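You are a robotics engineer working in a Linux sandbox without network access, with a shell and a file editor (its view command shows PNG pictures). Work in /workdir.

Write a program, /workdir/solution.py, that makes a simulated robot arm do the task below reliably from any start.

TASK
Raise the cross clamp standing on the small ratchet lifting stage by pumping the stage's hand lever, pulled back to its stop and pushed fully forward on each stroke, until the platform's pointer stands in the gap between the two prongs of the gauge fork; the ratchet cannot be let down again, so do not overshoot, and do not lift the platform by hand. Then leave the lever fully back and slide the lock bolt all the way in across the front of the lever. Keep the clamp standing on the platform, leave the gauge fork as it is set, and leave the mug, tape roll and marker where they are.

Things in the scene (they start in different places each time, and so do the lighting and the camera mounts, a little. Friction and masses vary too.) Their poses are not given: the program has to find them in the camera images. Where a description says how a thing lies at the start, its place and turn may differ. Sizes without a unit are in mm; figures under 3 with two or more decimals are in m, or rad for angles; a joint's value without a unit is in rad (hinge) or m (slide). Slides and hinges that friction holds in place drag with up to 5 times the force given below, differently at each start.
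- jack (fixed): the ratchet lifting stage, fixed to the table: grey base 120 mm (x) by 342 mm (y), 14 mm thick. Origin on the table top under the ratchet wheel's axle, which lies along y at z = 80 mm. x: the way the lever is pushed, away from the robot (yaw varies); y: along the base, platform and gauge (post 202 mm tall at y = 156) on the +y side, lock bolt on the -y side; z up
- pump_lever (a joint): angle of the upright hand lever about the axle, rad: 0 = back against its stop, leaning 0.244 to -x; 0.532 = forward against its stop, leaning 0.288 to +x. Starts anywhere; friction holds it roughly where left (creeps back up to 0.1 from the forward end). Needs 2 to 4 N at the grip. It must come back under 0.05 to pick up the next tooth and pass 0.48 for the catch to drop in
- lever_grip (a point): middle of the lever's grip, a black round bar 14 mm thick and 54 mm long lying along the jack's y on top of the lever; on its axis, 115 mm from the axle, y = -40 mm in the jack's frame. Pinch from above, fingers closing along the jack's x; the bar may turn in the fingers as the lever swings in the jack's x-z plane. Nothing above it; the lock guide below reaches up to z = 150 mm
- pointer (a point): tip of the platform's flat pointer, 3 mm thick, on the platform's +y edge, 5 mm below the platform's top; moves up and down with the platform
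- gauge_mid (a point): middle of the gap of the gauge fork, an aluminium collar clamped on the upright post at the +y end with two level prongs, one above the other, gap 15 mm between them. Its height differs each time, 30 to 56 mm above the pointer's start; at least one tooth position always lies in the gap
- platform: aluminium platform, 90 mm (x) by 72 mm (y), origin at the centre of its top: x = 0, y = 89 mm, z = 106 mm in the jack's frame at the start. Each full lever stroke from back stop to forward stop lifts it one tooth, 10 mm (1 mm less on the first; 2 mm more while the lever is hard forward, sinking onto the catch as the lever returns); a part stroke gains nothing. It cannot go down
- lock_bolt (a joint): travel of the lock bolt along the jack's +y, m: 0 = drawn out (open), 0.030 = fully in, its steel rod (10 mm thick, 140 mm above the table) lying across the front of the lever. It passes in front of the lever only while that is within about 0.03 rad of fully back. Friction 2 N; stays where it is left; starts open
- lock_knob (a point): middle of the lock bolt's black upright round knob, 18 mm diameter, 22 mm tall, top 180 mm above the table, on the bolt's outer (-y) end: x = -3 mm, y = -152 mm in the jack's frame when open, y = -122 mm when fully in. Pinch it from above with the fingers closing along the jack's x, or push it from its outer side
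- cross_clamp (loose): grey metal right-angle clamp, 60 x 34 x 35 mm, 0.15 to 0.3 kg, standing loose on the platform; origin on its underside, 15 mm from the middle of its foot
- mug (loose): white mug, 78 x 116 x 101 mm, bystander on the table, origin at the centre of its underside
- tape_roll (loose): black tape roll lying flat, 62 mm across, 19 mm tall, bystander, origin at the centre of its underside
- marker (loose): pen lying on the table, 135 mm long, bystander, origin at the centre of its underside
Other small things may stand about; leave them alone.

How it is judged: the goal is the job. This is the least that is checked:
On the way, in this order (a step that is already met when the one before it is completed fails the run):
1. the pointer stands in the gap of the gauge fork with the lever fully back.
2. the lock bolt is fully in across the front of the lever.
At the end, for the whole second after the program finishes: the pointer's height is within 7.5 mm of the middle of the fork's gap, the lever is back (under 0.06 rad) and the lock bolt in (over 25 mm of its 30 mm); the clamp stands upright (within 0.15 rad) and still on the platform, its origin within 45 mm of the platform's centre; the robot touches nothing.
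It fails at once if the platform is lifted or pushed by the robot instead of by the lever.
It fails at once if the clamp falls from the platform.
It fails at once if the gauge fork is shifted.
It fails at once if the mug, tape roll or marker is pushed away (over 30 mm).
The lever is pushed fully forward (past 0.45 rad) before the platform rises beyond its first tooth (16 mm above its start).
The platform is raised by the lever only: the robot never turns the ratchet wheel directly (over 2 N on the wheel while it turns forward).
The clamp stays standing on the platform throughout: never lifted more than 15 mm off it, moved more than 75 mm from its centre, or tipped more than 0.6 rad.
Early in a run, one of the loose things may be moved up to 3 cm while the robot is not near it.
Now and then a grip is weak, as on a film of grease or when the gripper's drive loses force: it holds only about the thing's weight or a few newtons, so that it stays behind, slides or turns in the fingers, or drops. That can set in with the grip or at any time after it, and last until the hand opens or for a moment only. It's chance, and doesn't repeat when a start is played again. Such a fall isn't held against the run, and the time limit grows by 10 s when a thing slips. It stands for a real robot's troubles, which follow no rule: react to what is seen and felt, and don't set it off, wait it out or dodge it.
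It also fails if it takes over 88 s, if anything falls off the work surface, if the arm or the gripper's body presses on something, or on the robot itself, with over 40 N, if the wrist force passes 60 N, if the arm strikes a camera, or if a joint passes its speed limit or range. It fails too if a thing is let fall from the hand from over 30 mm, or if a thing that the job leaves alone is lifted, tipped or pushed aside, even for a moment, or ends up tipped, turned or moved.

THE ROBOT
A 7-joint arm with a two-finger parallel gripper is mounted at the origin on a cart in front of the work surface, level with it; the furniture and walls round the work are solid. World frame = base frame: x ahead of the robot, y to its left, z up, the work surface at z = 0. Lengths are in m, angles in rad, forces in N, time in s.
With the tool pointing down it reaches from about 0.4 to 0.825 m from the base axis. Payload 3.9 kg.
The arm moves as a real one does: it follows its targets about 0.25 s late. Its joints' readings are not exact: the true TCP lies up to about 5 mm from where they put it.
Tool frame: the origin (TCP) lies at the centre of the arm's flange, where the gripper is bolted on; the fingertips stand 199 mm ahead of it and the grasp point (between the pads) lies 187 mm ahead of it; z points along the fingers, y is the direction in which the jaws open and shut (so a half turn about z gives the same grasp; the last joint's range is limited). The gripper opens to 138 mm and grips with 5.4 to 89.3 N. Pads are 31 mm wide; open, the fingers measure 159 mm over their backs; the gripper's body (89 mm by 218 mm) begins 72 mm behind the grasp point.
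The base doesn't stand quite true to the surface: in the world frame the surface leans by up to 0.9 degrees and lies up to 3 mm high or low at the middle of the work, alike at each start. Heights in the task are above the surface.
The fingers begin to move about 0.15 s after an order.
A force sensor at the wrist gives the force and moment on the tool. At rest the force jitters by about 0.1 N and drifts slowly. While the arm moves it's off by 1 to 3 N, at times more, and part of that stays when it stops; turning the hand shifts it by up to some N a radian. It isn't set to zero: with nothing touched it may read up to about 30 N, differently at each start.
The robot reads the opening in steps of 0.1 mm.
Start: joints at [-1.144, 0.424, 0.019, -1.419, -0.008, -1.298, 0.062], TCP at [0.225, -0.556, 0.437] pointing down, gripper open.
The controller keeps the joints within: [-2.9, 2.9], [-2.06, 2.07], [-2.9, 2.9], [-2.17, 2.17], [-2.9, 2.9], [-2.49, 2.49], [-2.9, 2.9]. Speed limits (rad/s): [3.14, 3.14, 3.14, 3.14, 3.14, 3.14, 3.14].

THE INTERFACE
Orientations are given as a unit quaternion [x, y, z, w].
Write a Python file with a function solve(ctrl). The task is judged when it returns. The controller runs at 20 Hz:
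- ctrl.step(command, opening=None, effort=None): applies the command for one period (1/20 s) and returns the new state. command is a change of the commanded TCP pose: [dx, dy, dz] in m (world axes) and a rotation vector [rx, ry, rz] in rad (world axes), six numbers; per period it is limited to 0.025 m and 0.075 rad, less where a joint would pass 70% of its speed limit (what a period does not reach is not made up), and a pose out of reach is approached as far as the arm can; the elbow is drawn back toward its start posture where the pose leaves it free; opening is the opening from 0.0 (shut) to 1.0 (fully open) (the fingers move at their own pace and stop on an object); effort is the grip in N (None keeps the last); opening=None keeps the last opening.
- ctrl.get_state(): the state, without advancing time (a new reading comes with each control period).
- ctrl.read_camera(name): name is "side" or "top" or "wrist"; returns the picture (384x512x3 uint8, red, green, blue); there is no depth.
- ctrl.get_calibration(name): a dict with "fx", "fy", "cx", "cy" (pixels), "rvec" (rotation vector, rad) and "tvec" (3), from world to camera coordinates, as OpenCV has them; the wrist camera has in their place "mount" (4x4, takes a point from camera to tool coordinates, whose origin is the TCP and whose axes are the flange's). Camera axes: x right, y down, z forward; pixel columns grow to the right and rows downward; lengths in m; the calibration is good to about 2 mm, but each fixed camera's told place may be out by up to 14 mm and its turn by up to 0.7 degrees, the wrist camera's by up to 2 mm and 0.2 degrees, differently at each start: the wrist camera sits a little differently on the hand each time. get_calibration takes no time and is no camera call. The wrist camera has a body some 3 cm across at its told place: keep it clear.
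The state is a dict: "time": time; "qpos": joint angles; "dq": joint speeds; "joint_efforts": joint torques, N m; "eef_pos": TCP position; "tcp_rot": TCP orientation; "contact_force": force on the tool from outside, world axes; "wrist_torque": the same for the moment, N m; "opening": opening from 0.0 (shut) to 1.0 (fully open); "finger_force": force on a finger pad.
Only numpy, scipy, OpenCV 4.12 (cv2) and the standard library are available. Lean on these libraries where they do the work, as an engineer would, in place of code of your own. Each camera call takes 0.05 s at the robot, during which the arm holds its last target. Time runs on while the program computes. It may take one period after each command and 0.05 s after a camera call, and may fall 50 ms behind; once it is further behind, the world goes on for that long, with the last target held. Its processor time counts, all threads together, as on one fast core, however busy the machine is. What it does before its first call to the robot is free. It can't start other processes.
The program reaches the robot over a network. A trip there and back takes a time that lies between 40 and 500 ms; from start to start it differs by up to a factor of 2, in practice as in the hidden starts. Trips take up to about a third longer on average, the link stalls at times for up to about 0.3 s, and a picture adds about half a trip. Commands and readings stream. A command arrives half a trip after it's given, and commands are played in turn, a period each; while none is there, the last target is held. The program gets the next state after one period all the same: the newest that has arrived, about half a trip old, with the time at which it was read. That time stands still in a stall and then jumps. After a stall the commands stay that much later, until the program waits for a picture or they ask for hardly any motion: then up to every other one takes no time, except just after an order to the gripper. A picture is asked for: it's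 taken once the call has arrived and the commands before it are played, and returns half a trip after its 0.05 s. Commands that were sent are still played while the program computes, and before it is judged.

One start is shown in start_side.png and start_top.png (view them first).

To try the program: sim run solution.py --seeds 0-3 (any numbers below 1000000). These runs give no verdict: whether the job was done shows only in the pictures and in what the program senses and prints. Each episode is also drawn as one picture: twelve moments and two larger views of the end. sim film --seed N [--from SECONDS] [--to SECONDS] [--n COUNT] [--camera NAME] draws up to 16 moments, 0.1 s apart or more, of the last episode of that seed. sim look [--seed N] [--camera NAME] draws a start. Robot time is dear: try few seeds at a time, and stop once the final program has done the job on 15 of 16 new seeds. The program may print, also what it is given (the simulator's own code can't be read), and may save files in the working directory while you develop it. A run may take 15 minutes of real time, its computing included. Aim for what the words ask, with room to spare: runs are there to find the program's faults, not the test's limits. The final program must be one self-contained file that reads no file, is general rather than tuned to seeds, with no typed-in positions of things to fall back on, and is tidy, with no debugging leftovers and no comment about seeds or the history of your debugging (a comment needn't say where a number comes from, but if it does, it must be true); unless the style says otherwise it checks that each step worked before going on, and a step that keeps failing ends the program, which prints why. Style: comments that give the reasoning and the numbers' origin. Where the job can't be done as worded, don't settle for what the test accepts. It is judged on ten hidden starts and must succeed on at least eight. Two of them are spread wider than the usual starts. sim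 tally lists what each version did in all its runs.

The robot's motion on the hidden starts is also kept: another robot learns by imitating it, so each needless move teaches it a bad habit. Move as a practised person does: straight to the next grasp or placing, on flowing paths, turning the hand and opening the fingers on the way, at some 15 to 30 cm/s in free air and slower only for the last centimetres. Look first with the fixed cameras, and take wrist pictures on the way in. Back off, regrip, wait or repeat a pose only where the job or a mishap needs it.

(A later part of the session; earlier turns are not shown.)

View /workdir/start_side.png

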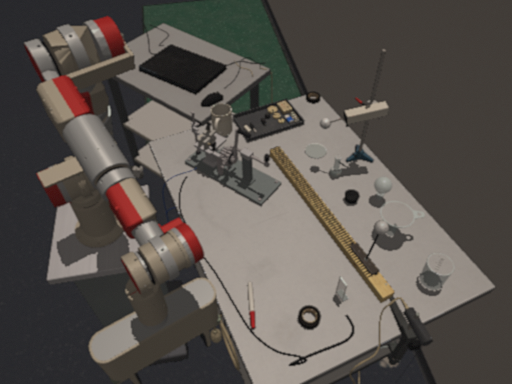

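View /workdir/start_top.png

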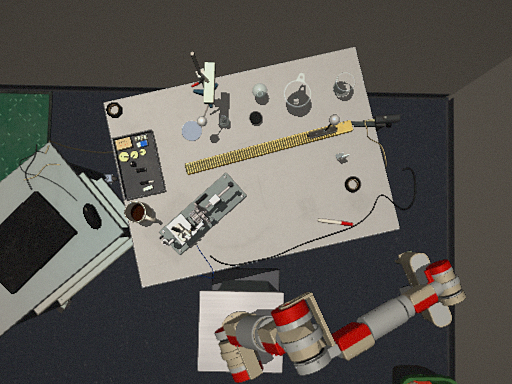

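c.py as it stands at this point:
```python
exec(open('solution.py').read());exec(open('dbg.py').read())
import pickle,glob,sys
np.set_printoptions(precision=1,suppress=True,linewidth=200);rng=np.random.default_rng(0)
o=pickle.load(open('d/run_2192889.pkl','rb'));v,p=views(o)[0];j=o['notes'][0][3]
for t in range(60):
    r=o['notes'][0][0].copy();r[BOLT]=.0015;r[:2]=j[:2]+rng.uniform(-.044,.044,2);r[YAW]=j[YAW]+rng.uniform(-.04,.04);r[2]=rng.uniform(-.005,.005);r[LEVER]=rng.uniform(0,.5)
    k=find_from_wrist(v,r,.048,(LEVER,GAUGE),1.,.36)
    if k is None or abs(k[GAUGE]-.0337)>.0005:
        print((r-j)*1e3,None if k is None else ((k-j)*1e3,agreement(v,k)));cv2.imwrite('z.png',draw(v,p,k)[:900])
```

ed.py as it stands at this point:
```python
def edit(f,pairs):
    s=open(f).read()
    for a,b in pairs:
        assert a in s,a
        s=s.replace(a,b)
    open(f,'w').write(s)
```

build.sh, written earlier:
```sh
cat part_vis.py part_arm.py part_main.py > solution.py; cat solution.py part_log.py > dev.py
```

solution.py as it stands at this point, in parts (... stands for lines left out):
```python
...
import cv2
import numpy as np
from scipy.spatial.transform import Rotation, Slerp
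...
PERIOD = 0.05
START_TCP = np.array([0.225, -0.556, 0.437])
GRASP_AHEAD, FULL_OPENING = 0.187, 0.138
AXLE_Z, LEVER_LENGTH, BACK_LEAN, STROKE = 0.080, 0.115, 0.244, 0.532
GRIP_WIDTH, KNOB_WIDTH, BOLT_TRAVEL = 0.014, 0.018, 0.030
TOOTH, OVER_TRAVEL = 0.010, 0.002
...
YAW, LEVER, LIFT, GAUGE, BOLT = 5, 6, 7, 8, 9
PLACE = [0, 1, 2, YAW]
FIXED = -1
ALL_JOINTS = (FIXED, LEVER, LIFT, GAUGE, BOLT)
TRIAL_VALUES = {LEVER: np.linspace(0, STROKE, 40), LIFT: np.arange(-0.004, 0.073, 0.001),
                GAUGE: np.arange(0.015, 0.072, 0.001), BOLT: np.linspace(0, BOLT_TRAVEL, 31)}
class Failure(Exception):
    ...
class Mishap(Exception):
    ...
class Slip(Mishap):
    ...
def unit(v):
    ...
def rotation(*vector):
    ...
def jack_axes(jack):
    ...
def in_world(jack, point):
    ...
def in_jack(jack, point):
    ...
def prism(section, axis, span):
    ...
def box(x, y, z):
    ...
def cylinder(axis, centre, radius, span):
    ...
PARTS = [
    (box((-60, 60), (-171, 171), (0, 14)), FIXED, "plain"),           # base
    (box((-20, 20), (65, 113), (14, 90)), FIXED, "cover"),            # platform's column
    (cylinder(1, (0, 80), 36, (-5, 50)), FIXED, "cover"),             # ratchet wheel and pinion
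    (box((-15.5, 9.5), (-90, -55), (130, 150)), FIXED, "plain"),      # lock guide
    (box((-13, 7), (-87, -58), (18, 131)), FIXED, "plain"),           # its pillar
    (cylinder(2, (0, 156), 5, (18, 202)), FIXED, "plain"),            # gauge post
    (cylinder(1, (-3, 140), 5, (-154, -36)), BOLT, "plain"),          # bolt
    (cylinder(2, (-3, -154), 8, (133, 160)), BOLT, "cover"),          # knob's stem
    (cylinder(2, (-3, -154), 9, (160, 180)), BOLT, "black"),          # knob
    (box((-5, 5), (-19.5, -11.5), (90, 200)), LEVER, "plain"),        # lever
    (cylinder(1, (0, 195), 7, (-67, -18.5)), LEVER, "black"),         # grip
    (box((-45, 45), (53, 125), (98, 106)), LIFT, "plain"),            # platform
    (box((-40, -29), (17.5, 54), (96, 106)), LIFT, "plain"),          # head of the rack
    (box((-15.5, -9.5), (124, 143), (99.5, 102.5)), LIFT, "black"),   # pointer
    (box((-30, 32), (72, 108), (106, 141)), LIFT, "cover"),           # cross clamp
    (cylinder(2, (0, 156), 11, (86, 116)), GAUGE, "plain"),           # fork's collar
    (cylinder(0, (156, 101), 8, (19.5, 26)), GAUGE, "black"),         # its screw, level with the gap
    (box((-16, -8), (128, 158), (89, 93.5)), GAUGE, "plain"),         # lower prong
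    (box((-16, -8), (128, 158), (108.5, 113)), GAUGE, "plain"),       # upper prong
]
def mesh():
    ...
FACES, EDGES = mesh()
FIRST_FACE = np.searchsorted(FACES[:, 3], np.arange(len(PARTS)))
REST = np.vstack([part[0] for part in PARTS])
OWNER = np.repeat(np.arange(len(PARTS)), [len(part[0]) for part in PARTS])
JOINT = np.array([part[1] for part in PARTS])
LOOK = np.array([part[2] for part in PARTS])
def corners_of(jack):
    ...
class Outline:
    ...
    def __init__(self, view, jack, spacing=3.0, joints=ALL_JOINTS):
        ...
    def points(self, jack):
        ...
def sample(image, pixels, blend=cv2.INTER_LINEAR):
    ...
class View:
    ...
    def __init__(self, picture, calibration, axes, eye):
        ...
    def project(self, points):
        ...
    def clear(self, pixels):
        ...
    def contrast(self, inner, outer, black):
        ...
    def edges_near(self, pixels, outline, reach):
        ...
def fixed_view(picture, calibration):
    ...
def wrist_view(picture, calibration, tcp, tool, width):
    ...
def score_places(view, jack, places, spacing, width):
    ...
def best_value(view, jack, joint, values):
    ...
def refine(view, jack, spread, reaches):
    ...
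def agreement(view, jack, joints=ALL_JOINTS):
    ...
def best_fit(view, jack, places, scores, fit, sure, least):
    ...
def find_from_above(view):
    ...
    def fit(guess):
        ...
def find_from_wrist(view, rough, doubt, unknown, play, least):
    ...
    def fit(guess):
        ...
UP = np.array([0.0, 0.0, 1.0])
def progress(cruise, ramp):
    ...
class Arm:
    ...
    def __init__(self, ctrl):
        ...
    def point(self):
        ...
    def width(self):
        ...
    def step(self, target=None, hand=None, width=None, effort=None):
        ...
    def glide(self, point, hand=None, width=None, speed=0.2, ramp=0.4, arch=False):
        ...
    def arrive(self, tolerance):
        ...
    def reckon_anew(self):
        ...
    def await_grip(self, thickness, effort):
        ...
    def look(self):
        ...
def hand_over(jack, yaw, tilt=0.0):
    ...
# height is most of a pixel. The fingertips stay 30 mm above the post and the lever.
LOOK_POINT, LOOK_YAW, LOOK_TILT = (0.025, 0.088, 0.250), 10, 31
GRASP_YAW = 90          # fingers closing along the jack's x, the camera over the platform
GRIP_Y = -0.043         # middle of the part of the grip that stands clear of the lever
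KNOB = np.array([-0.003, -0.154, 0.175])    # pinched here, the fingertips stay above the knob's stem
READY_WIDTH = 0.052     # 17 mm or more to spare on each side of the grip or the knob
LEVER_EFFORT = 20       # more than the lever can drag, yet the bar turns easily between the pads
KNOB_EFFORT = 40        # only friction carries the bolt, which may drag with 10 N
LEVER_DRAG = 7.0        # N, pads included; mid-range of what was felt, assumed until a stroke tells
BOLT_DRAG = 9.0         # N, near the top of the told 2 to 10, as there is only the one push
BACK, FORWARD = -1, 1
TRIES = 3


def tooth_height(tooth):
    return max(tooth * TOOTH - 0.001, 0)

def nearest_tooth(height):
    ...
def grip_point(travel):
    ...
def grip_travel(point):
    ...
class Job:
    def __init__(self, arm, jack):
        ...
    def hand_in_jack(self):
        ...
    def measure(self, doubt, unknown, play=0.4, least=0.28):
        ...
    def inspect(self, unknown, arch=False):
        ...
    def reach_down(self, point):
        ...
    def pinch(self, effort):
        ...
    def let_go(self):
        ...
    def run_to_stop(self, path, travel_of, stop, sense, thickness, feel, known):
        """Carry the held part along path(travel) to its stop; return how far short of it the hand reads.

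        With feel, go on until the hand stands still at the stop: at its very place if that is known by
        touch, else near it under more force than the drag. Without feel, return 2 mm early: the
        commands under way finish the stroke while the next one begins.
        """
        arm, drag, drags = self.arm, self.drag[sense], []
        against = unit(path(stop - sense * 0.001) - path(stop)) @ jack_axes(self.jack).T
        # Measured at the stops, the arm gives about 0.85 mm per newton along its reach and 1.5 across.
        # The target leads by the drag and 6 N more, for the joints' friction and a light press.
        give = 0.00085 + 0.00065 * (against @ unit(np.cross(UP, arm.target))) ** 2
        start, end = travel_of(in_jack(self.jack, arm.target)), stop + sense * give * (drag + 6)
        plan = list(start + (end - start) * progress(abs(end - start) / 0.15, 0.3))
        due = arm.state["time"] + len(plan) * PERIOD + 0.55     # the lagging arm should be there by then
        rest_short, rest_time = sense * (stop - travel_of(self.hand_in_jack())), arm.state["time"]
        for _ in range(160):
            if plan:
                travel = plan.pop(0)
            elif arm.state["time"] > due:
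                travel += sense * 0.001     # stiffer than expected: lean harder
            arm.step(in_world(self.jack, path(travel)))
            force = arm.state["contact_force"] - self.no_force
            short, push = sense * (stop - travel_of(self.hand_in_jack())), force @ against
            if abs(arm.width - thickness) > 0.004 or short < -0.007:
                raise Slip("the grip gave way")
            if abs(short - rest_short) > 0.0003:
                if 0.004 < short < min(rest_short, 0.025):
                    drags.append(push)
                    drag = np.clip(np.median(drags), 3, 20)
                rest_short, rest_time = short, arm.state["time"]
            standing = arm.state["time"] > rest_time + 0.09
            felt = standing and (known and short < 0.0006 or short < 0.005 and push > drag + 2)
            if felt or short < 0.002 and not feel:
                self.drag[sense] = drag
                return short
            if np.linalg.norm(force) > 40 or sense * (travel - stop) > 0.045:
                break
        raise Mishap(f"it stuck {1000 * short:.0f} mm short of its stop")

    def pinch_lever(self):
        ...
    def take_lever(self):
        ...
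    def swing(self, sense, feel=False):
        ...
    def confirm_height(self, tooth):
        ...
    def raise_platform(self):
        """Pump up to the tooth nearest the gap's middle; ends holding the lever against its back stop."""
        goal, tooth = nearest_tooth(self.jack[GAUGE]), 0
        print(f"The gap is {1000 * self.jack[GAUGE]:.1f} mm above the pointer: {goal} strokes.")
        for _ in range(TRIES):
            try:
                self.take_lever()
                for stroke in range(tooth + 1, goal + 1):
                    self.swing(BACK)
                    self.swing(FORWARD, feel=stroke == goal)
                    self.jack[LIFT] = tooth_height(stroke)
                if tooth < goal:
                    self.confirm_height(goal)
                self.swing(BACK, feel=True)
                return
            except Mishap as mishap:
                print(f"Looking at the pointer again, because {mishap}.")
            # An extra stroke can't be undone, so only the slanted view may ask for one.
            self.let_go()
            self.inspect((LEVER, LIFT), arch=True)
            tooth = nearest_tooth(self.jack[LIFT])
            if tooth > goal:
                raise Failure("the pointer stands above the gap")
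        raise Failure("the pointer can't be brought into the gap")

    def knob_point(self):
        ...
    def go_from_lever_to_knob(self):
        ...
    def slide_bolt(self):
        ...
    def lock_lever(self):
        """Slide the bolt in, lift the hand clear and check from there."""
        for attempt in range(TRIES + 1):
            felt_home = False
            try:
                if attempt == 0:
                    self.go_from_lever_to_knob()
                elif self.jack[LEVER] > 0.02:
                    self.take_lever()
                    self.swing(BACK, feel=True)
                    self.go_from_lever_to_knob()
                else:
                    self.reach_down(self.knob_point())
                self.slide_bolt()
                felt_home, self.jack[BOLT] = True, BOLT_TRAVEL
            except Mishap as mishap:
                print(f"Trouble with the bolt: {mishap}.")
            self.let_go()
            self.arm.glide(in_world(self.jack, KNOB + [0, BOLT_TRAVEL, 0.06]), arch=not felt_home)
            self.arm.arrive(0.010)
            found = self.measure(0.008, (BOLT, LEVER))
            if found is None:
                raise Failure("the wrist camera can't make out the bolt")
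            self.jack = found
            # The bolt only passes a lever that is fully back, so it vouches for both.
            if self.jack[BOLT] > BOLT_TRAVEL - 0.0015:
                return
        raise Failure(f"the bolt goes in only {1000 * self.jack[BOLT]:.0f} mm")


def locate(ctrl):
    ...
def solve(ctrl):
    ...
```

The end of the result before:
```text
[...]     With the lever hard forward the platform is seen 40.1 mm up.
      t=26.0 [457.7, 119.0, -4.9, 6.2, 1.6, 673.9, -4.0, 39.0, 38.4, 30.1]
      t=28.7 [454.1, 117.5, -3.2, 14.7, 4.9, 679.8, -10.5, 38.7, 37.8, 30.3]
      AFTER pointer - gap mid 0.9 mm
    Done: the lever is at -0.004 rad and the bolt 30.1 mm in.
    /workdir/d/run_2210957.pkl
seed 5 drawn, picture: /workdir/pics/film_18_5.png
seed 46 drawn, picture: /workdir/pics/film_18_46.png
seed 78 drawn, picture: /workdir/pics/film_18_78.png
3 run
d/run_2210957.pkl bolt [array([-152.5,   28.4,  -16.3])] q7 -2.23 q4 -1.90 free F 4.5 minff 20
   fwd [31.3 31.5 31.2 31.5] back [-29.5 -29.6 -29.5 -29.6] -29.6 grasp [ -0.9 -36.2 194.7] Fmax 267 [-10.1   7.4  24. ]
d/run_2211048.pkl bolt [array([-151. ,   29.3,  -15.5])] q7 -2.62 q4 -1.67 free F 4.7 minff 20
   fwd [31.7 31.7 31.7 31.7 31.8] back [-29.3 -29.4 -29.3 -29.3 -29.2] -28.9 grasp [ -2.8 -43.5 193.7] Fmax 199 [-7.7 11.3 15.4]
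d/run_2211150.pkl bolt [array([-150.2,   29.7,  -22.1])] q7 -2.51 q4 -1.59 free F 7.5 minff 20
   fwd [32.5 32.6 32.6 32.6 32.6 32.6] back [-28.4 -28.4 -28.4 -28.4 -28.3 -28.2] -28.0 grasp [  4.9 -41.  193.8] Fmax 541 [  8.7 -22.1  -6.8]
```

```bash
cd /workdir; cat > c.py <<'E'
exec(open('solution.py').read());exec(open('dbg.py').read())
import pickle,glob,sys
np.set_printoptions(precision=1,suppress=True,linewidth=200);T=[];B=[]
def proj(self,P):
    l=(P-self.eye)@self.axes;x=l[...,:2]/np.maximum(l[...,2:],1e-3)
    return x*(1+K[0]+K[1]*np.minimum((x**2).sum(-1,keepdims=True),1.5))*self.focal+self.centre
View.project=proj;K=[0,0]
sp=np.array([.006,.006,.006,.012,.012,.02,.05,0,.005,.001])
for f in ['d/run_2211048.pkl','d/run_2211150.pkl','d/run_2210957.pkl']:
    o=pickle.load(open(f,'rb'));V=views(o);v,p=V[-1];j=o['notes'][-1][3];K=[0,0]
    c=v.project(in_world(j,[-.012,.142,.101+j[GAUGE]])).astype(int);sl=np.s_[(c[1]-30)*8:(c[1]+30)*8,(c[0]-35)*8:(c[0]+30)*8]
    T.append(draw(v,p,None,8)[sl]);B.append(draw(v,p,j,8)[sl])
    for K in([0,0],[-.003,-.011],[0,-.02]):
        a=refine(V[0][0],o['notes'][0][3],sp,(3,2,2,2,2));s2=sp.copy();s2[LIFT]=.005;b=refine(v,j,s2,(3,2,2,2,2))
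        print(f,K,'first %.2f (%.3f) after %.2f lift %.2f lever %.0f (%.3f)'%(a[GAUGE]*1e3,agreement(V[0][0],a),b[GAUGE]*1e3,b[LIFT]*1e3,b[LEVER]*1e3,agreement(v,b)))
cv2.imwrite('z.png',cv2.vconcat([cv2.hconcat(T),cv2.hconcat(B)]))
E
OMP_NUM_THREADS=1 python3 c.py
```

View /workdir/z.png

```text
d/run_2211048.pkl [0, 0] first 44.21 (0.515) after 43.01 lift 48.69 lever -11 (0.554)
d/run_2211048.pkl [-0.003, -0.011] first 44.11 (0.515) after 43.06 lift 48.79 lever -11 (0.554)
d/run_2211048.pkl [0, -0.02] first 44.04 (0.507) after 43.02 lift 48.79 lever -11 (0.548)
d/run_2211150.pkl [0, 0] first 55.94 (0.492) after 54.99 lift 58.82 lever -11 (0.508)
d/run_2211150.pkl [-0.003, -0.011] first 55.56 (0.489) after 54.70 lift 58.71 lever -11 (0.508)
d/run_2211150.pkl [0, -0.02] first 55.35 (0.486) after 54.59 lift 58.69 lever -12 (0.505)
d/run_2210957.pkl [0, 0] first 38.42 (0.518) after 37.85 lift 38.70 lever -11 (0.533)
d/run_2210957.pkl [-0.003, -0.011] first 38.33 (0.513) after 37.49 lift 38.60 lever -11 (0.521)
d/run_2210957.pkl [0, -0.02] first 38.29 (0.506) after 37.47 lift 38.65 lever -11 (0.519)
```

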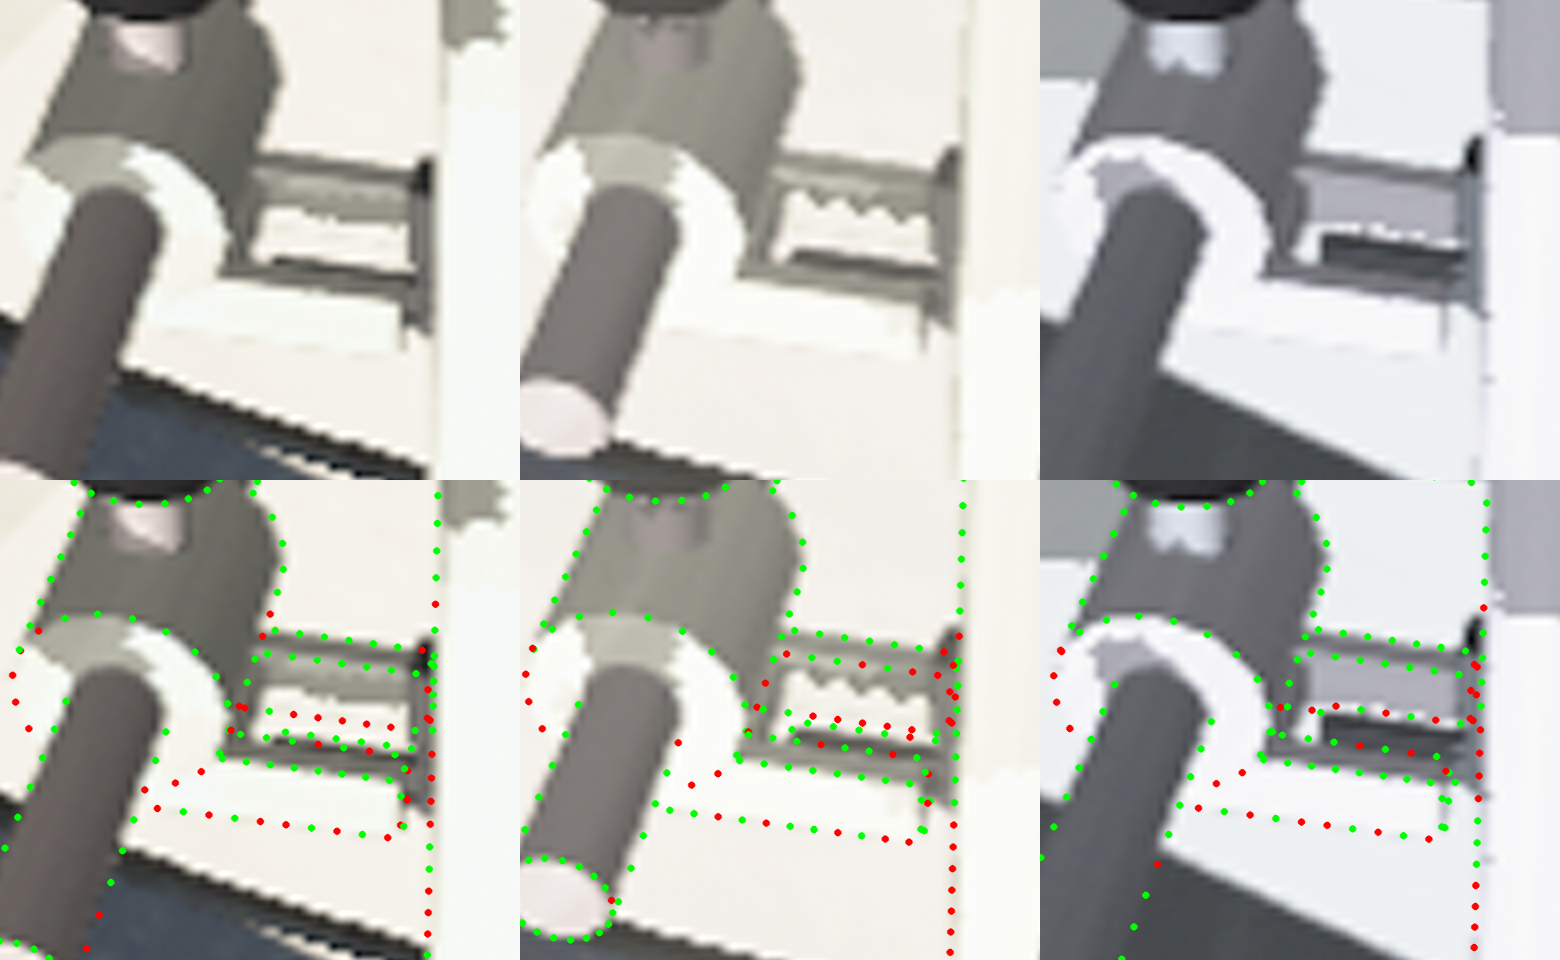

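```bash
cd /workdir; python3 - <<'E'
from ed import edit
edit('part_main.py',[
("KNOB_EFFORT = 40        # only friction carries the bolt, which may drag with 10 N","KNOB_EFFORT = 20        # friction carries the bolt's 10 N at most, but slips if the bolt is blocked"),
("BACK, FORWARD = -1, 1","GAUGE_BIAS = 0.0006     # in trials the first look put the gap this much higher than a look after pumping\nBACK, FORWARD = -1, 1"),
('''        goal, tooth = nearest_tooth(self.jack[GAUGE]), 0
        print(f"The gap is {1000 * self.jack[GAUGE]:.1f} mm above the pointer: {goal} strokes.")''',
'''        gap = self.jack[GAUGE] - GAUGE_BIAS
        goal, tooth = nearest_tooth(gap), 0
        print(f"The gap's middle is {1000 * gap:.1f} mm above the pointer: {goal} strokes.")'''),
('''            if np.linalg.norm(force) > 40 or sense''','''            # No drag reaches 24 N, so that much force away from the stop means something is in the way.
            if push > 24 and short > 0.005 or np.linalg.norm(force) > 40 or sense'''),
("# The bolt only passes a lever that is fully back, so it vouches for both.","# The bolt only passes a lever that is back, so it vouches for both."),
])
E
sh build.sh; python3 -m pyflakes solution.py 2>&1 | head; awk 'length>120{print FILENAME": "FNR": "length}' solution.py; sed -n 1,420p solution.py
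```

```text
"""Pump the ratchet stage until its pointer stands in the gauge fork, then bolt the lever.

The top camera finds the jack roughly. One wrist picture on the way in, slanted so that heights
show, gives its exact place, the lever's angle and the fork's height, and with that the number of
strokes. The stops of the lever and the bolt are found by feel; wrist pictures confirm the
platform's height on the last stroke and the bolt's travel at the end.
"""
import cv2
import numpy as np
from scipy.spatial.transform import Rotation, Slerp

# From the task's description (m, rad, s).
PERIOD = 0.05
START_TCP = np.array([0.225, -0.556, 0.437])
GRASP_AHEAD, FULL_OPENING = 0.187, 0.138
AXLE_Z, LEVER_LENGTH, BACK_LEAN, STROKE = 0.080, 0.115, 0.244, 0.532
GRIP_WIDTH, KNOB_WIDTH, BOLT_TRAVEL = 0.014, 0.018, 0.030
TOOTH, OVER_TRAVEL = 0.010, 0.002

# The jack's state is one vector: its origin, its lean about the world's x and y, its yaw, the
# lever's angle, the platform's lift, the gap's height over the pointer's start, the bolt's travel.
YAW, LEVER, LIFT, GAUGE, BOLT = 5, 6, 7, 8, 9
PLACE = [0, 1, 2, YAW]
FIXED = -1
ALL_JOINTS = (FIXED, LEVER, LIFT, GAUGE, BOLT)
TRIAL_VALUES = {LEVER: np.linspace(0, STROKE, 40), LIFT: np.arange(-0.004, 0.073, 0.001),
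                GAUGE: np.arange(0.015, 0.072, 0.001), BOLT: np.linspace(0, BOLT_TRAVEL, 31)}


class Failure(Exception):
    """A step keeps failing, so the program has to end."""


class Mishap(Exception):
    """A step went wrong in a way that a fresh look and another try may mend."""


class Slip(Mishap):
    """The fingers have lost their hold."""


def unit(v):
    return v / (np.linalg.norm(v, axis=-1, keepdims=True) + 1e-12)


def rotation(*vector):
    return cv2.Rodrigues(np.array(vector, float))[0]


def jack_axes(jack):
    return rotation(jack[3], jack[4], 0) @ rotation(0, 0, jack[YAW])


def in_world(jack, point):
    return np.asarray(point) @ jack_axes(jack).T + jack[:3]


def in_jack(jack, point):
    return (point - jack[:3]) @ jack_axes(jack)


# ---------------------------------------------------------------- the jack's shape

def prism(section, axis, span):
    """Corners (m) of a convex section (mm) drawn out along an axis over a span (mm)."""
    return np.vstack([np.insert(np.array(section, float), axis, end, axis=1) for end in span]) / 1000


def box(x, y, z):
    return prism([(x[0], y[0]), (x[1], y[0]), (x[1], y[1]), (x[0], y[1])], 2, z)


def cylinder(axis, centre, radius, span):
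    angles = np.linspace(0, 2 * np.pi, 20, endpoint=False)
    return prism(radius * np.c_[np.cos(angles), np.sin(angles)] + centre, axis, span)


# Convex parts in the jack's frame, the lever upright and the gap level with the pointer. Sizes the
# task doesn't give were measured by fitting these parts to wrist pictures from several sides.
# A "black" part is darker than whatever is behind it; a "cover" is a rough shape that only hides.
PARTS = [
    (box((-60, 60), (-171, 171), (0, 14)), FIXED, "plain"),           # base
    (box((-20, 20), (65, 113), (14, 90)), FIXED, "cover"),            # platform's column
    (cylinder(1, (0, 80), 36, (-5, 50)), FIXED, "cover"),             # ratchet wheel and pinion
    (box((-15.5, 9.5), (-90, -55), (130, 150)), FIXED, "plain"),      # lock guide
    (box((-13, 7), (-87, -58), (18, 131)), FIXED, "plain"),           # its pillar
    (cylinder(2, (0, 156), 5, (18, 202)), FIXED, "plain"),            # gauge post
    (cylinder(1, (-3, 140), 5, (-154, -36)), BOLT, "plain"),          # bolt
    (cylinder(2, (-3, -154), 8, (133, 160)), BOLT, "cover"),          # knob's stem
    (cylinder(2, (-3, -154), 9, (160, 180)), BOLT, "black"),          # knob
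    (box((-5, 5), (-19.5, -11.5), (90, 200)), LEVER, "plain"),        # lever
    (cylinder(1, (0, 195), 7, (-67, -18.5)), LEVER, "black"),         # grip
    (box((-45, 45), (53, 125), (98, 106)), LIFT, "plain"),            # platform
    (box((-40, -29), (17.5, 54), (96, 106)), LIFT, "plain"),          # head of the rack
    (box((-15.5, -9.5), (124, 143), (99.5, 102.5)), LIFT, "black"),   # pointer
    (box((-30, 32), (72, 108), (106, 141)), LIFT, "cover"),           # cross clamp
    (cylinder(2, (0, 156), 11, (86, 116)), GAUGE, "plain"),           # fork's collar
    (cylinder(0, (156, 101), 8, (19.5, 26)), GAUGE, "black"),         # its screw, level with the gap
    (box((-16, -8), (128, 158), (89, 93.5)), GAUGE, "plain"),         # lower prong
    (box((-16, -8), (128, 158), (108.5, 113)), GAUGE, "plain"),       # upper prong
]


def mesh():
    """Faces (three corners, part) and edges (two corners, two faces, part) of all the prisms."""
    faces, edges, first = [], [], 0
    for part, (corners, _, _) in enumerate(PARTS):
        n, cap = len(corners) // 2, len(faces)
        faces += [(c, c + n // 4, c + n // 2, part) for c in (first, first + n)]
        for i in range(n):
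            a, b, side = first + i, first + (i + 1) % n, cap + 2 + i
            faces.append((a, b, a + n, part))
            edges += [(a, b, side, cap, part), (a + n, b + n, side, cap + 1, part),
                      (a, a + n, side, cap + 2 + (i - 1) % n, part)]
        first += 2 * n
    return np.array(faces), np.array(edges)


FACES, EDGES = mesh()
FIRST_FACE = np.searchsorted(FACES[:, 3], np.arange(len(PARTS)))
REST = np.vstack([part[0] for part in PARTS])
OWNER = np.repeat(np.arange(len(PARTS)), [len(part[0]) for part in PARTS])
JOINT = np.array([part[1] for part in PARTS])
LOOK = np.array([part[2] for part in PARTS])


def corners_of(jack):
    points, joint, axle = REST.copy(), JOINT[OWNER], np.array([0, 0, AXLE_Z])
    swing = rotation(0, jack[LEVER] - BACK_LEAN, 0)
    points[joint == LEVER] = (points[joint == LEVER] - axle) @ swing.T + axle
    for slide, axis in ((LIFT, 2), (GAUGE, 2), (BOLT, 1)):
        points[joint == slide, axis] += jack[slide]
    return in_world(jack, points)


class Outline:
    """Points some pixels apart on the edges that a camera sees of the jack in a given state."""

    def __init__(self, view, jack, spacing=3.0, joints=ALL_JOINTS):
        corners = corners_of(jack)
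        centres = np.array([corners[OWNER == part].mean(0) for part in range(len(PARTS))])
        a, b, c = corners[FACES[:, :3].T]
        normals = unit(np.cross(b - a, c - a))
        normals *= np.sign(((a - centres[FACES[:, 3]]) * normals).sum(1, keepdims=True))
        eye_height = ((view.eye - a) * normals).sum(1)

        # Silhouettes always show; creases only on parts bright enough to be shaded.
        _, _, left, right, part = EDGES.T
        front = eye_height > 0
        rim = (front[left] != front[right]) & (LOOK[part] != "cover")
        crease = front[left] & front[right] & ((normals[left] * normals[right]).sum(1) < 0.5)
        edges = EDGES[(rim | crease & (LOOK[part] == "plain")) & np.isin(JOINT[part], joints)]
        along = view.project(corners[edges[:, 1]]) - view.project(corners[edges[:, 0]])
        counts = np.clip(np.linalg.norm(along, axis=1) / spacing, 1, 60).astype(int)
        self.share = np.concatenate([(np.arange(n) + 0.5) / n for n in counts])[:, None]
        self.edges, along = np.repeat(edges, counts, axis=0), np.repeat(along, counts, axis=0)
        points, part = self.points(jack), self.edges[:, 4]

        # A point is hidden if the ray to it is inside all faces of another part on the way.
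        rate = (points - view.eye) @ normals.T + 1e-12
        crossing = -eye_height / rate
        enters = np.maximum.reduceat(np.where(rate < 0, crossing, 0), FIRST_FACE, axis=1)
        leaves = np.minimum.reduceat(np.where(rate > 0, crossing, 1), FIRST_FACE, axis=1)
        hidden = enters < np.minimum(leaves, 0.998)
        hidden[np.arange(len(part)), part] = False
        pixels = view.project(points)
        seen = ~hidden.any(1) & view.clear(pixels)
        if seen.sum() < 5:
            raise Mishap("the jack is not in the camera's view")

        across = unit(along[:, ::-1] * [1, -1])
        across[((pixels - view.project(centres)[part]) * across).sum(1) < 0] *= -1
        self.edges, self.share, self.outward = self.edges[seen], self.share[seen], across[seen]
        self.black = LOOK[part[seen]] == "black"

    def points(self, jack):
        corners = corners_of(jack)
        return corners[self.edges[:, 0]] * (1 - self.share) + corners[self.edges[:, 1]] * self.share


# ---------------------------------------------------------------- finding it in pictures

def sample(image, pixels, blend=cv2.INTER_LINEAR):
    grid = pixels.reshape(-1, pixels.shape[-2], 2).astype(np.float32)
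    return cv2.remap(image, grid, None, blend, borderMode=cv2.BORDER_REPLICATE).reshape(pixels.shape[:-1])


class View:
    """A picture with its camera's place (eye) and axes in the world."""

    def __init__(self, picture, calibration, axes, eye):
        self.axes, self.eye = axes, eye
        self.focal = np.array([calibration["fx"], calibration["fy"]])
        self.centre = np.array([calibration["cx"], calibration["cy"]])
        self.grey = cv2.GaussianBlur(picture.astype(np.float32).mean(2), (0, 0), 0.6)
        self.mask = np.zeros(self.grey.shape, np.uint8)
        self.mask[3:-3, 3:-3] = 1

    def project(self, points):
        local = (points - self.eye) @ self.axes
        return local[..., :2] / np.maximum(local[..., 2:], 1e-3) * self.focal + self.centre

    def clear(self, pixels):
        return sample(self.mask, pixels, cv2.INTER_NEAREST) > 0

    def contrast(self, inner, outer, black):
        """Mean contrast of pixel pairs: relative to brightness and capped, so shadows count little."""
        a, b = sample(self.grey, inner), sample(self.grey, outer)
        step = (b - a) / ((a + b) / 2 + 15)
        size = np.abs(step)
        return (np.where(black, 3 * step / (size + 0.5), size / (size + 0.15)) * self.clear(inner)).mean(-1)

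    def edges_near(self, pixels, outline, reach):
        """Offset (px, outward) and strength (0 to 1) of the likeliest edge across each point."""
        steps = np.arange(-reach - 1.5, reach + 1.6, 0.5)
        lines = pixels[:, None] + steps[:, None] * outline.outward[:, None]
        sideways = outline.outward[:, None, ::-1] * [1, -1]
        grey = sum(sample(self.grey, lines + k * sideways) for k in (-1, 0, 1)) / 3
        slope, black = grey[:, 3:-1] - grey[:, 1:-3], outline.black[:, None]
        slope = np.where(black, np.maximum(slope, 0), np.abs(slope))
        before, at, after = slope[:, :-2], slope[:, 1:-1], slope[:, 2:]
        peak = (at >= before) & (at > after)
        offset = peak * (steps[3:-3] + 0.25 * (before - after) / np.minimum(before - 2 * at + after, -1e-6))
        step = at / ((grey[:, 5:-1] + grey[:, 1:-5]) / 2 + 15)
        strength = peak * step / (step + np.where(black, 0.3, 0.06))
        best = np.arange(len(pixels)), np.argmax(strength * np.exp(-(steps[3:-3] / reach) ** 2), axis=1)
        return offset[best], strength[best]


def fixed_view(picture, calibration):
    to_camera = rotation(*np.ravel(calibration["rvec"]))
    return View(picture, calibration, to_camera.T, -to_camera.T @ np.ravel(calibration["tvec"]))


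def wrist_view(picture, calibration, tcp, tool, width):
    mount = np.asarray(calibration["mount"])
    view = View(picture, calibration, tool @ mount[:3, :3], tcp + tool @ mount[:3, 3])
    # The gripper fills the picture's last quarter; its fingers are masked with some 2 mm to spare.
    view.mask[283:] = 0
    finger = np.array([(x, width / 2 + y, z) for x in (-0.015, 0.015)
                       for y, z in ((-0.002, 0.200), (0.011, 0.200), (-0.002, 0.120), (0.014, 0.120))])
    for side in (-1, 1):
        pixels = view.project((finger * [1, side, 1]) @ tool.T + tcp)
        cv2.fillConvexPoly(view.mask, cv2.convexHull(pixels.astype(np.int32)), 0)
    return view


def score_places(view, jack, places, spacing, width):
    """Contrast across the jack's outline for each row (x, y, z, yaw) of places."""
    outline = Outline(view, jack, spacing, joints=(FIXED, LIFT, BOLT))
    points = outline.points(jack)
    depth = (points - view.eye) @ view.axes[:, 2:]
    across = (width * depth * outline.outward / view.focal) @ view.axes[:, :2].T
    pairs = in_jack(jack, np.stack([points - across, points + across]))
    scores = np.empty(len(places))
    for yaw in np.unique(places[:, 3]):
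        chosen = places[:, 3] == yaw
        turned = pairs @ rotation(0, 0, yaw).T - view.eye
        local = np.float32(turned @ view.axes)[:, None] + np.float32(places[chosen, :3] @ view.axes)[:, None]
        inner, outer = (np.stack([p[..., k] / p[..., 2] * float(view.focal[k]) + float(view.centre[k])
                                  for k in (0, 1)], axis=-1) for p in local)
        scores[chosen] = view.contrast(inner, outer, outline.black)
    return scores


def best_value(view, jack, joint, values):
    """The one of a joint's values at which the edges of its parts meet the most contrast."""
    jack = jack.copy()
    jack[joint] = np.mean(values)
    outline = Outline(view, jack, 2.0, joints=(joint,))
    pixels = []
    for value in values:
        jack[joint] = value
        pixels.append(view.project(outline.points(jack)))
    pixels, across = np.array(pixels), 1.5 * outline.outward
    return values[np.argmax(view.contrast(pixels - across, pixels + across, outline.black))]


def refine(view, jack, spread, reaches):
    """Pull the outline onto the picture's edges by robust Gauss-Newton steps.

    spread is how far each entry of the state may plausibly move (0: not at all); the edges are
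    sought within each of the reaches (px) in turn.
    """
    start, jack, free = jack, jack.copy(), np.flatnonzero(spread)
    pull = np.array(spread)[free] ** -2.0
    for reach in reaches:
        outline = Outline(view, jack)
        pixels = view.project(outline.points(jack))
        offset, strength = view.edges_near(pixels, outline, reach)
        moved = np.array([view.project(outline.points(jack + 1e-5 * axis)) for axis in np.eye(len(jack))[free]])
        slopes = ((moved - pixels) * outline.outward).sum(2) / 1e-5
        change = np.zeros(len(free))
        for _ in range(4):
            weight = strength * np.where(outline.black, 1, 0.5) / (1 + (4 * (offset - change @ slopes) / reach) ** 2)
            change = np.linalg.solve((slopes * weight) @ slopes.T + np.diag(pull),
                                     (slopes * weight) @ offset + pull * (start - jack)[free])
        jack[free] += change
    return jack


def agreement(view, jack, joints=ALL_JOINTS):
    """How well the outline lies on real edges, 0 to 1."""
    outline = Outline(view, jack, joints=joints)
    offset, strength = view.edges_near(view.project(outline.points(jack)), outline, 2)
    return np.mean(strength / (1 + (offset / 0.7) ** 2))


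def best_fit(view, jack, places, scores, fit, sure, least):
    """Fit the best few distinct places in turn, stopping at the first sure one; None if all are poor."""
    best, best_agreement = None, least
    for _ in range(8):
        place, guess = places[np.argmax(scores)], jack.copy()
        guess[PLACE] = place
        scores = np.where(np.linalg.norm((places - place) * [1, 1, 1, 0.1], axis=1) < 0.0065, -np.inf, scores)
        try:
            guess = fit(guess)
            quality = agreement(view, guess)
        except Mishap:
            continue
        if quality > best_agreement:
            best, best_agreement = guess, quality
        if quality > sure:
            break
    return best


def find_from_above(view):
    """Try every small dark spot within reach as the lock knob, with the jack turned every way."""
    shade = cv2.GaussianBlur(np.log(view.grey + 15), (0, 0), 1.2)
    darkness = cv2.morphologyEx(shade, cv2.MORPH_BLACKHAT, np.ones((9, 9), np.uint8))
    rows, columns = np.nonzero((shade <= cv2.erode(shade, None)) & (darkness > 0.25))
    rays = np.c_[(np.c_[columns, rows] - view.centre) / view.focal, np.ones(len(rows))] @ view.axes.T
    knobs = (view.eye + rays * (0.175 - view.eye[2]) / rays[:, 2:])[:, :2]
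    knobs = knobs[(knobs[:, 0] > 0.25) & (np.linalg.norm(knobs, axis=1) < 0.9)]
    if len(knobs) == 0:
        return None
    # The lever is pushed away from the robot, so the yaw is well under a quarter turn.
    places = np.vstack([np.c_[knobs + rotation(0, 0, yaw)[:2, :2] @ [0.003, 0.152], np.tile([0, yaw], (len(knobs), 1))]
                        for yaw in np.radians(np.arange(-75, 76, 2.5))])
    jack = np.array([*view.eye[:2], 0, 0, 0, 0, STROKE / 2, 0, 0.043, 0.0015])

    def fit(guess):
        guess[LEVER] = best_value(view, guess, LEVER, TRIAL_VALUES[LEVER])
        return refine(view, guess, [0.01, 0.01, 0, 0, 0, 0.05, 0.1, 0, 0, 0], (3, 2, 2))

    # Right fits agreed by 0.37 or more in trial pictures, a wrong one by 0.22.
    return best_fit(view, jack, places, score_places(view, jack, places, 4, 1.5), fit, sure=0.4, least=0.3)


def find_from_wrist(view, rough, doubt, unknown, play, least):
    """The jack's state, given a rough one whose place may be out by doubt and some unknown joints.

    play scales how far the fit may then move the pose. None if no fit reaches the least agreement.
    """
    shifts = np.linspace(-doubt, doubt, 2 * round(doubt / 0.004) + 1)
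    grid = np.meshgrid(shifts, shifts, play * np.array([-0.007, 0, 0.007]), play * np.array([-0.025, 0, 0.025]))
    places = np.stack(grid, axis=-1).reshape(-1, 4) + rough[PLACE]
    # The pose may move by what the joints' readings and the table's lean leave open, and even a
    # known bolt by a little: "open" turns out to be anything from 0 to 3 mm.
    spread = np.r_[play * np.array([0.006, 0.006, 0.006, 0.012, 0.012, 0.02]), 0, 0, 0, 0.0003]
    for joint in unknown:
        spread[joint] = 0.05 if joint == LEVER else 0.005

    def fit(guess):
        for reaches in ((6, 4, 3), (3, 2, 2, 2)):
            for joint in unknown:
                guess[joint] = best_value(view, guess, joint, TRIAL_VALUES[joint])
            guess = refine(view, guess, spread, reaches)
        if any(agreement(view, guess, (joint,)) < 0.2 for joint in unknown):
            raise Mishap("a moving part is not where the fit puts it")
        return guess

    # Right fits agreed by 0.38 to 0.5 in trial pictures, those some millimetres out by under 0.35.
    return best_fit(view, rough, places, score_places(view, rough, places, 7, 3), fit, sure=0.38, least=least)


# ---------------------------------------------------------------- moving

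UP = np.array([0.0, 0.0, 1.0])


def progress(cruise, ramp):
    """Share of a move done after each period: cruise seconds at full speed, spread by smooth ramps."""
    count = int(np.ceil((max(cruise, ramp) + ramp) / PERIOD))
    times = (np.arange(count) + 0.5) * PERIOD
    speeds = np.sin(np.pi / 2 * np.minimum(np.minimum(times, times[::-1]) / ramp, 1)) ** 2
    return np.cumsum(speeds) / speeds.sum()


class Arm:
    """Keeps the commanded grasp point and hand orientation, and streams moves to the controller."""

    def __init__(self, ctrl):
        self.ctrl, self.state = ctrl, ctrl.get_state()
        self.calibration = ctrl.get_calibration("wrist")
        # In its first moments the arm sags about 9 mm under the told start pose, which is its target.
        x_axis = Rotation.from_quat(self.state["tcp_rot"]).apply([1, 0, 0])
        self.hand = Rotation.from_euler("ZX", [np.arctan2(x_axis[1], x_axis[0]), np.pi])
        self.target = START_TCP - GRASP_AHEAD * UP

    @property
    def point(self):
        """Where the joints' readings put the grasp point."""
        return self.state["eef_pos"] + Rotation.from_quat(self.state["tcp_rot"]).apply(GRASP_AHEAD * UP)

    @property
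    def width(self):
        return self.state["opening"] * FULL_OPENING

    def step(self, target=None, hand=None, width=None, effort=None):
        target = self.target if target is None else target
        hand = self.hand if hand is None else hand
        shift = target - self.target - hand.apply(GRASP_AHEAD * UP) + self.hand.apply(GRASP_AHEAD * UP)
        command = np.r_[shift, (hand * self.hand.inv()).as_rotvec()]
        self.state = self.ctrl.step(command, None if width is None else width / FULL_OPENING, effort)
        self.target, self.hand = target, hand

    def glide(self, point, hand=None, width=None, speed=0.2, ramp=0.4, arch=False):
        """Move smoothly to a point; with arch, leave straight upwards or come in straight from above."""
```

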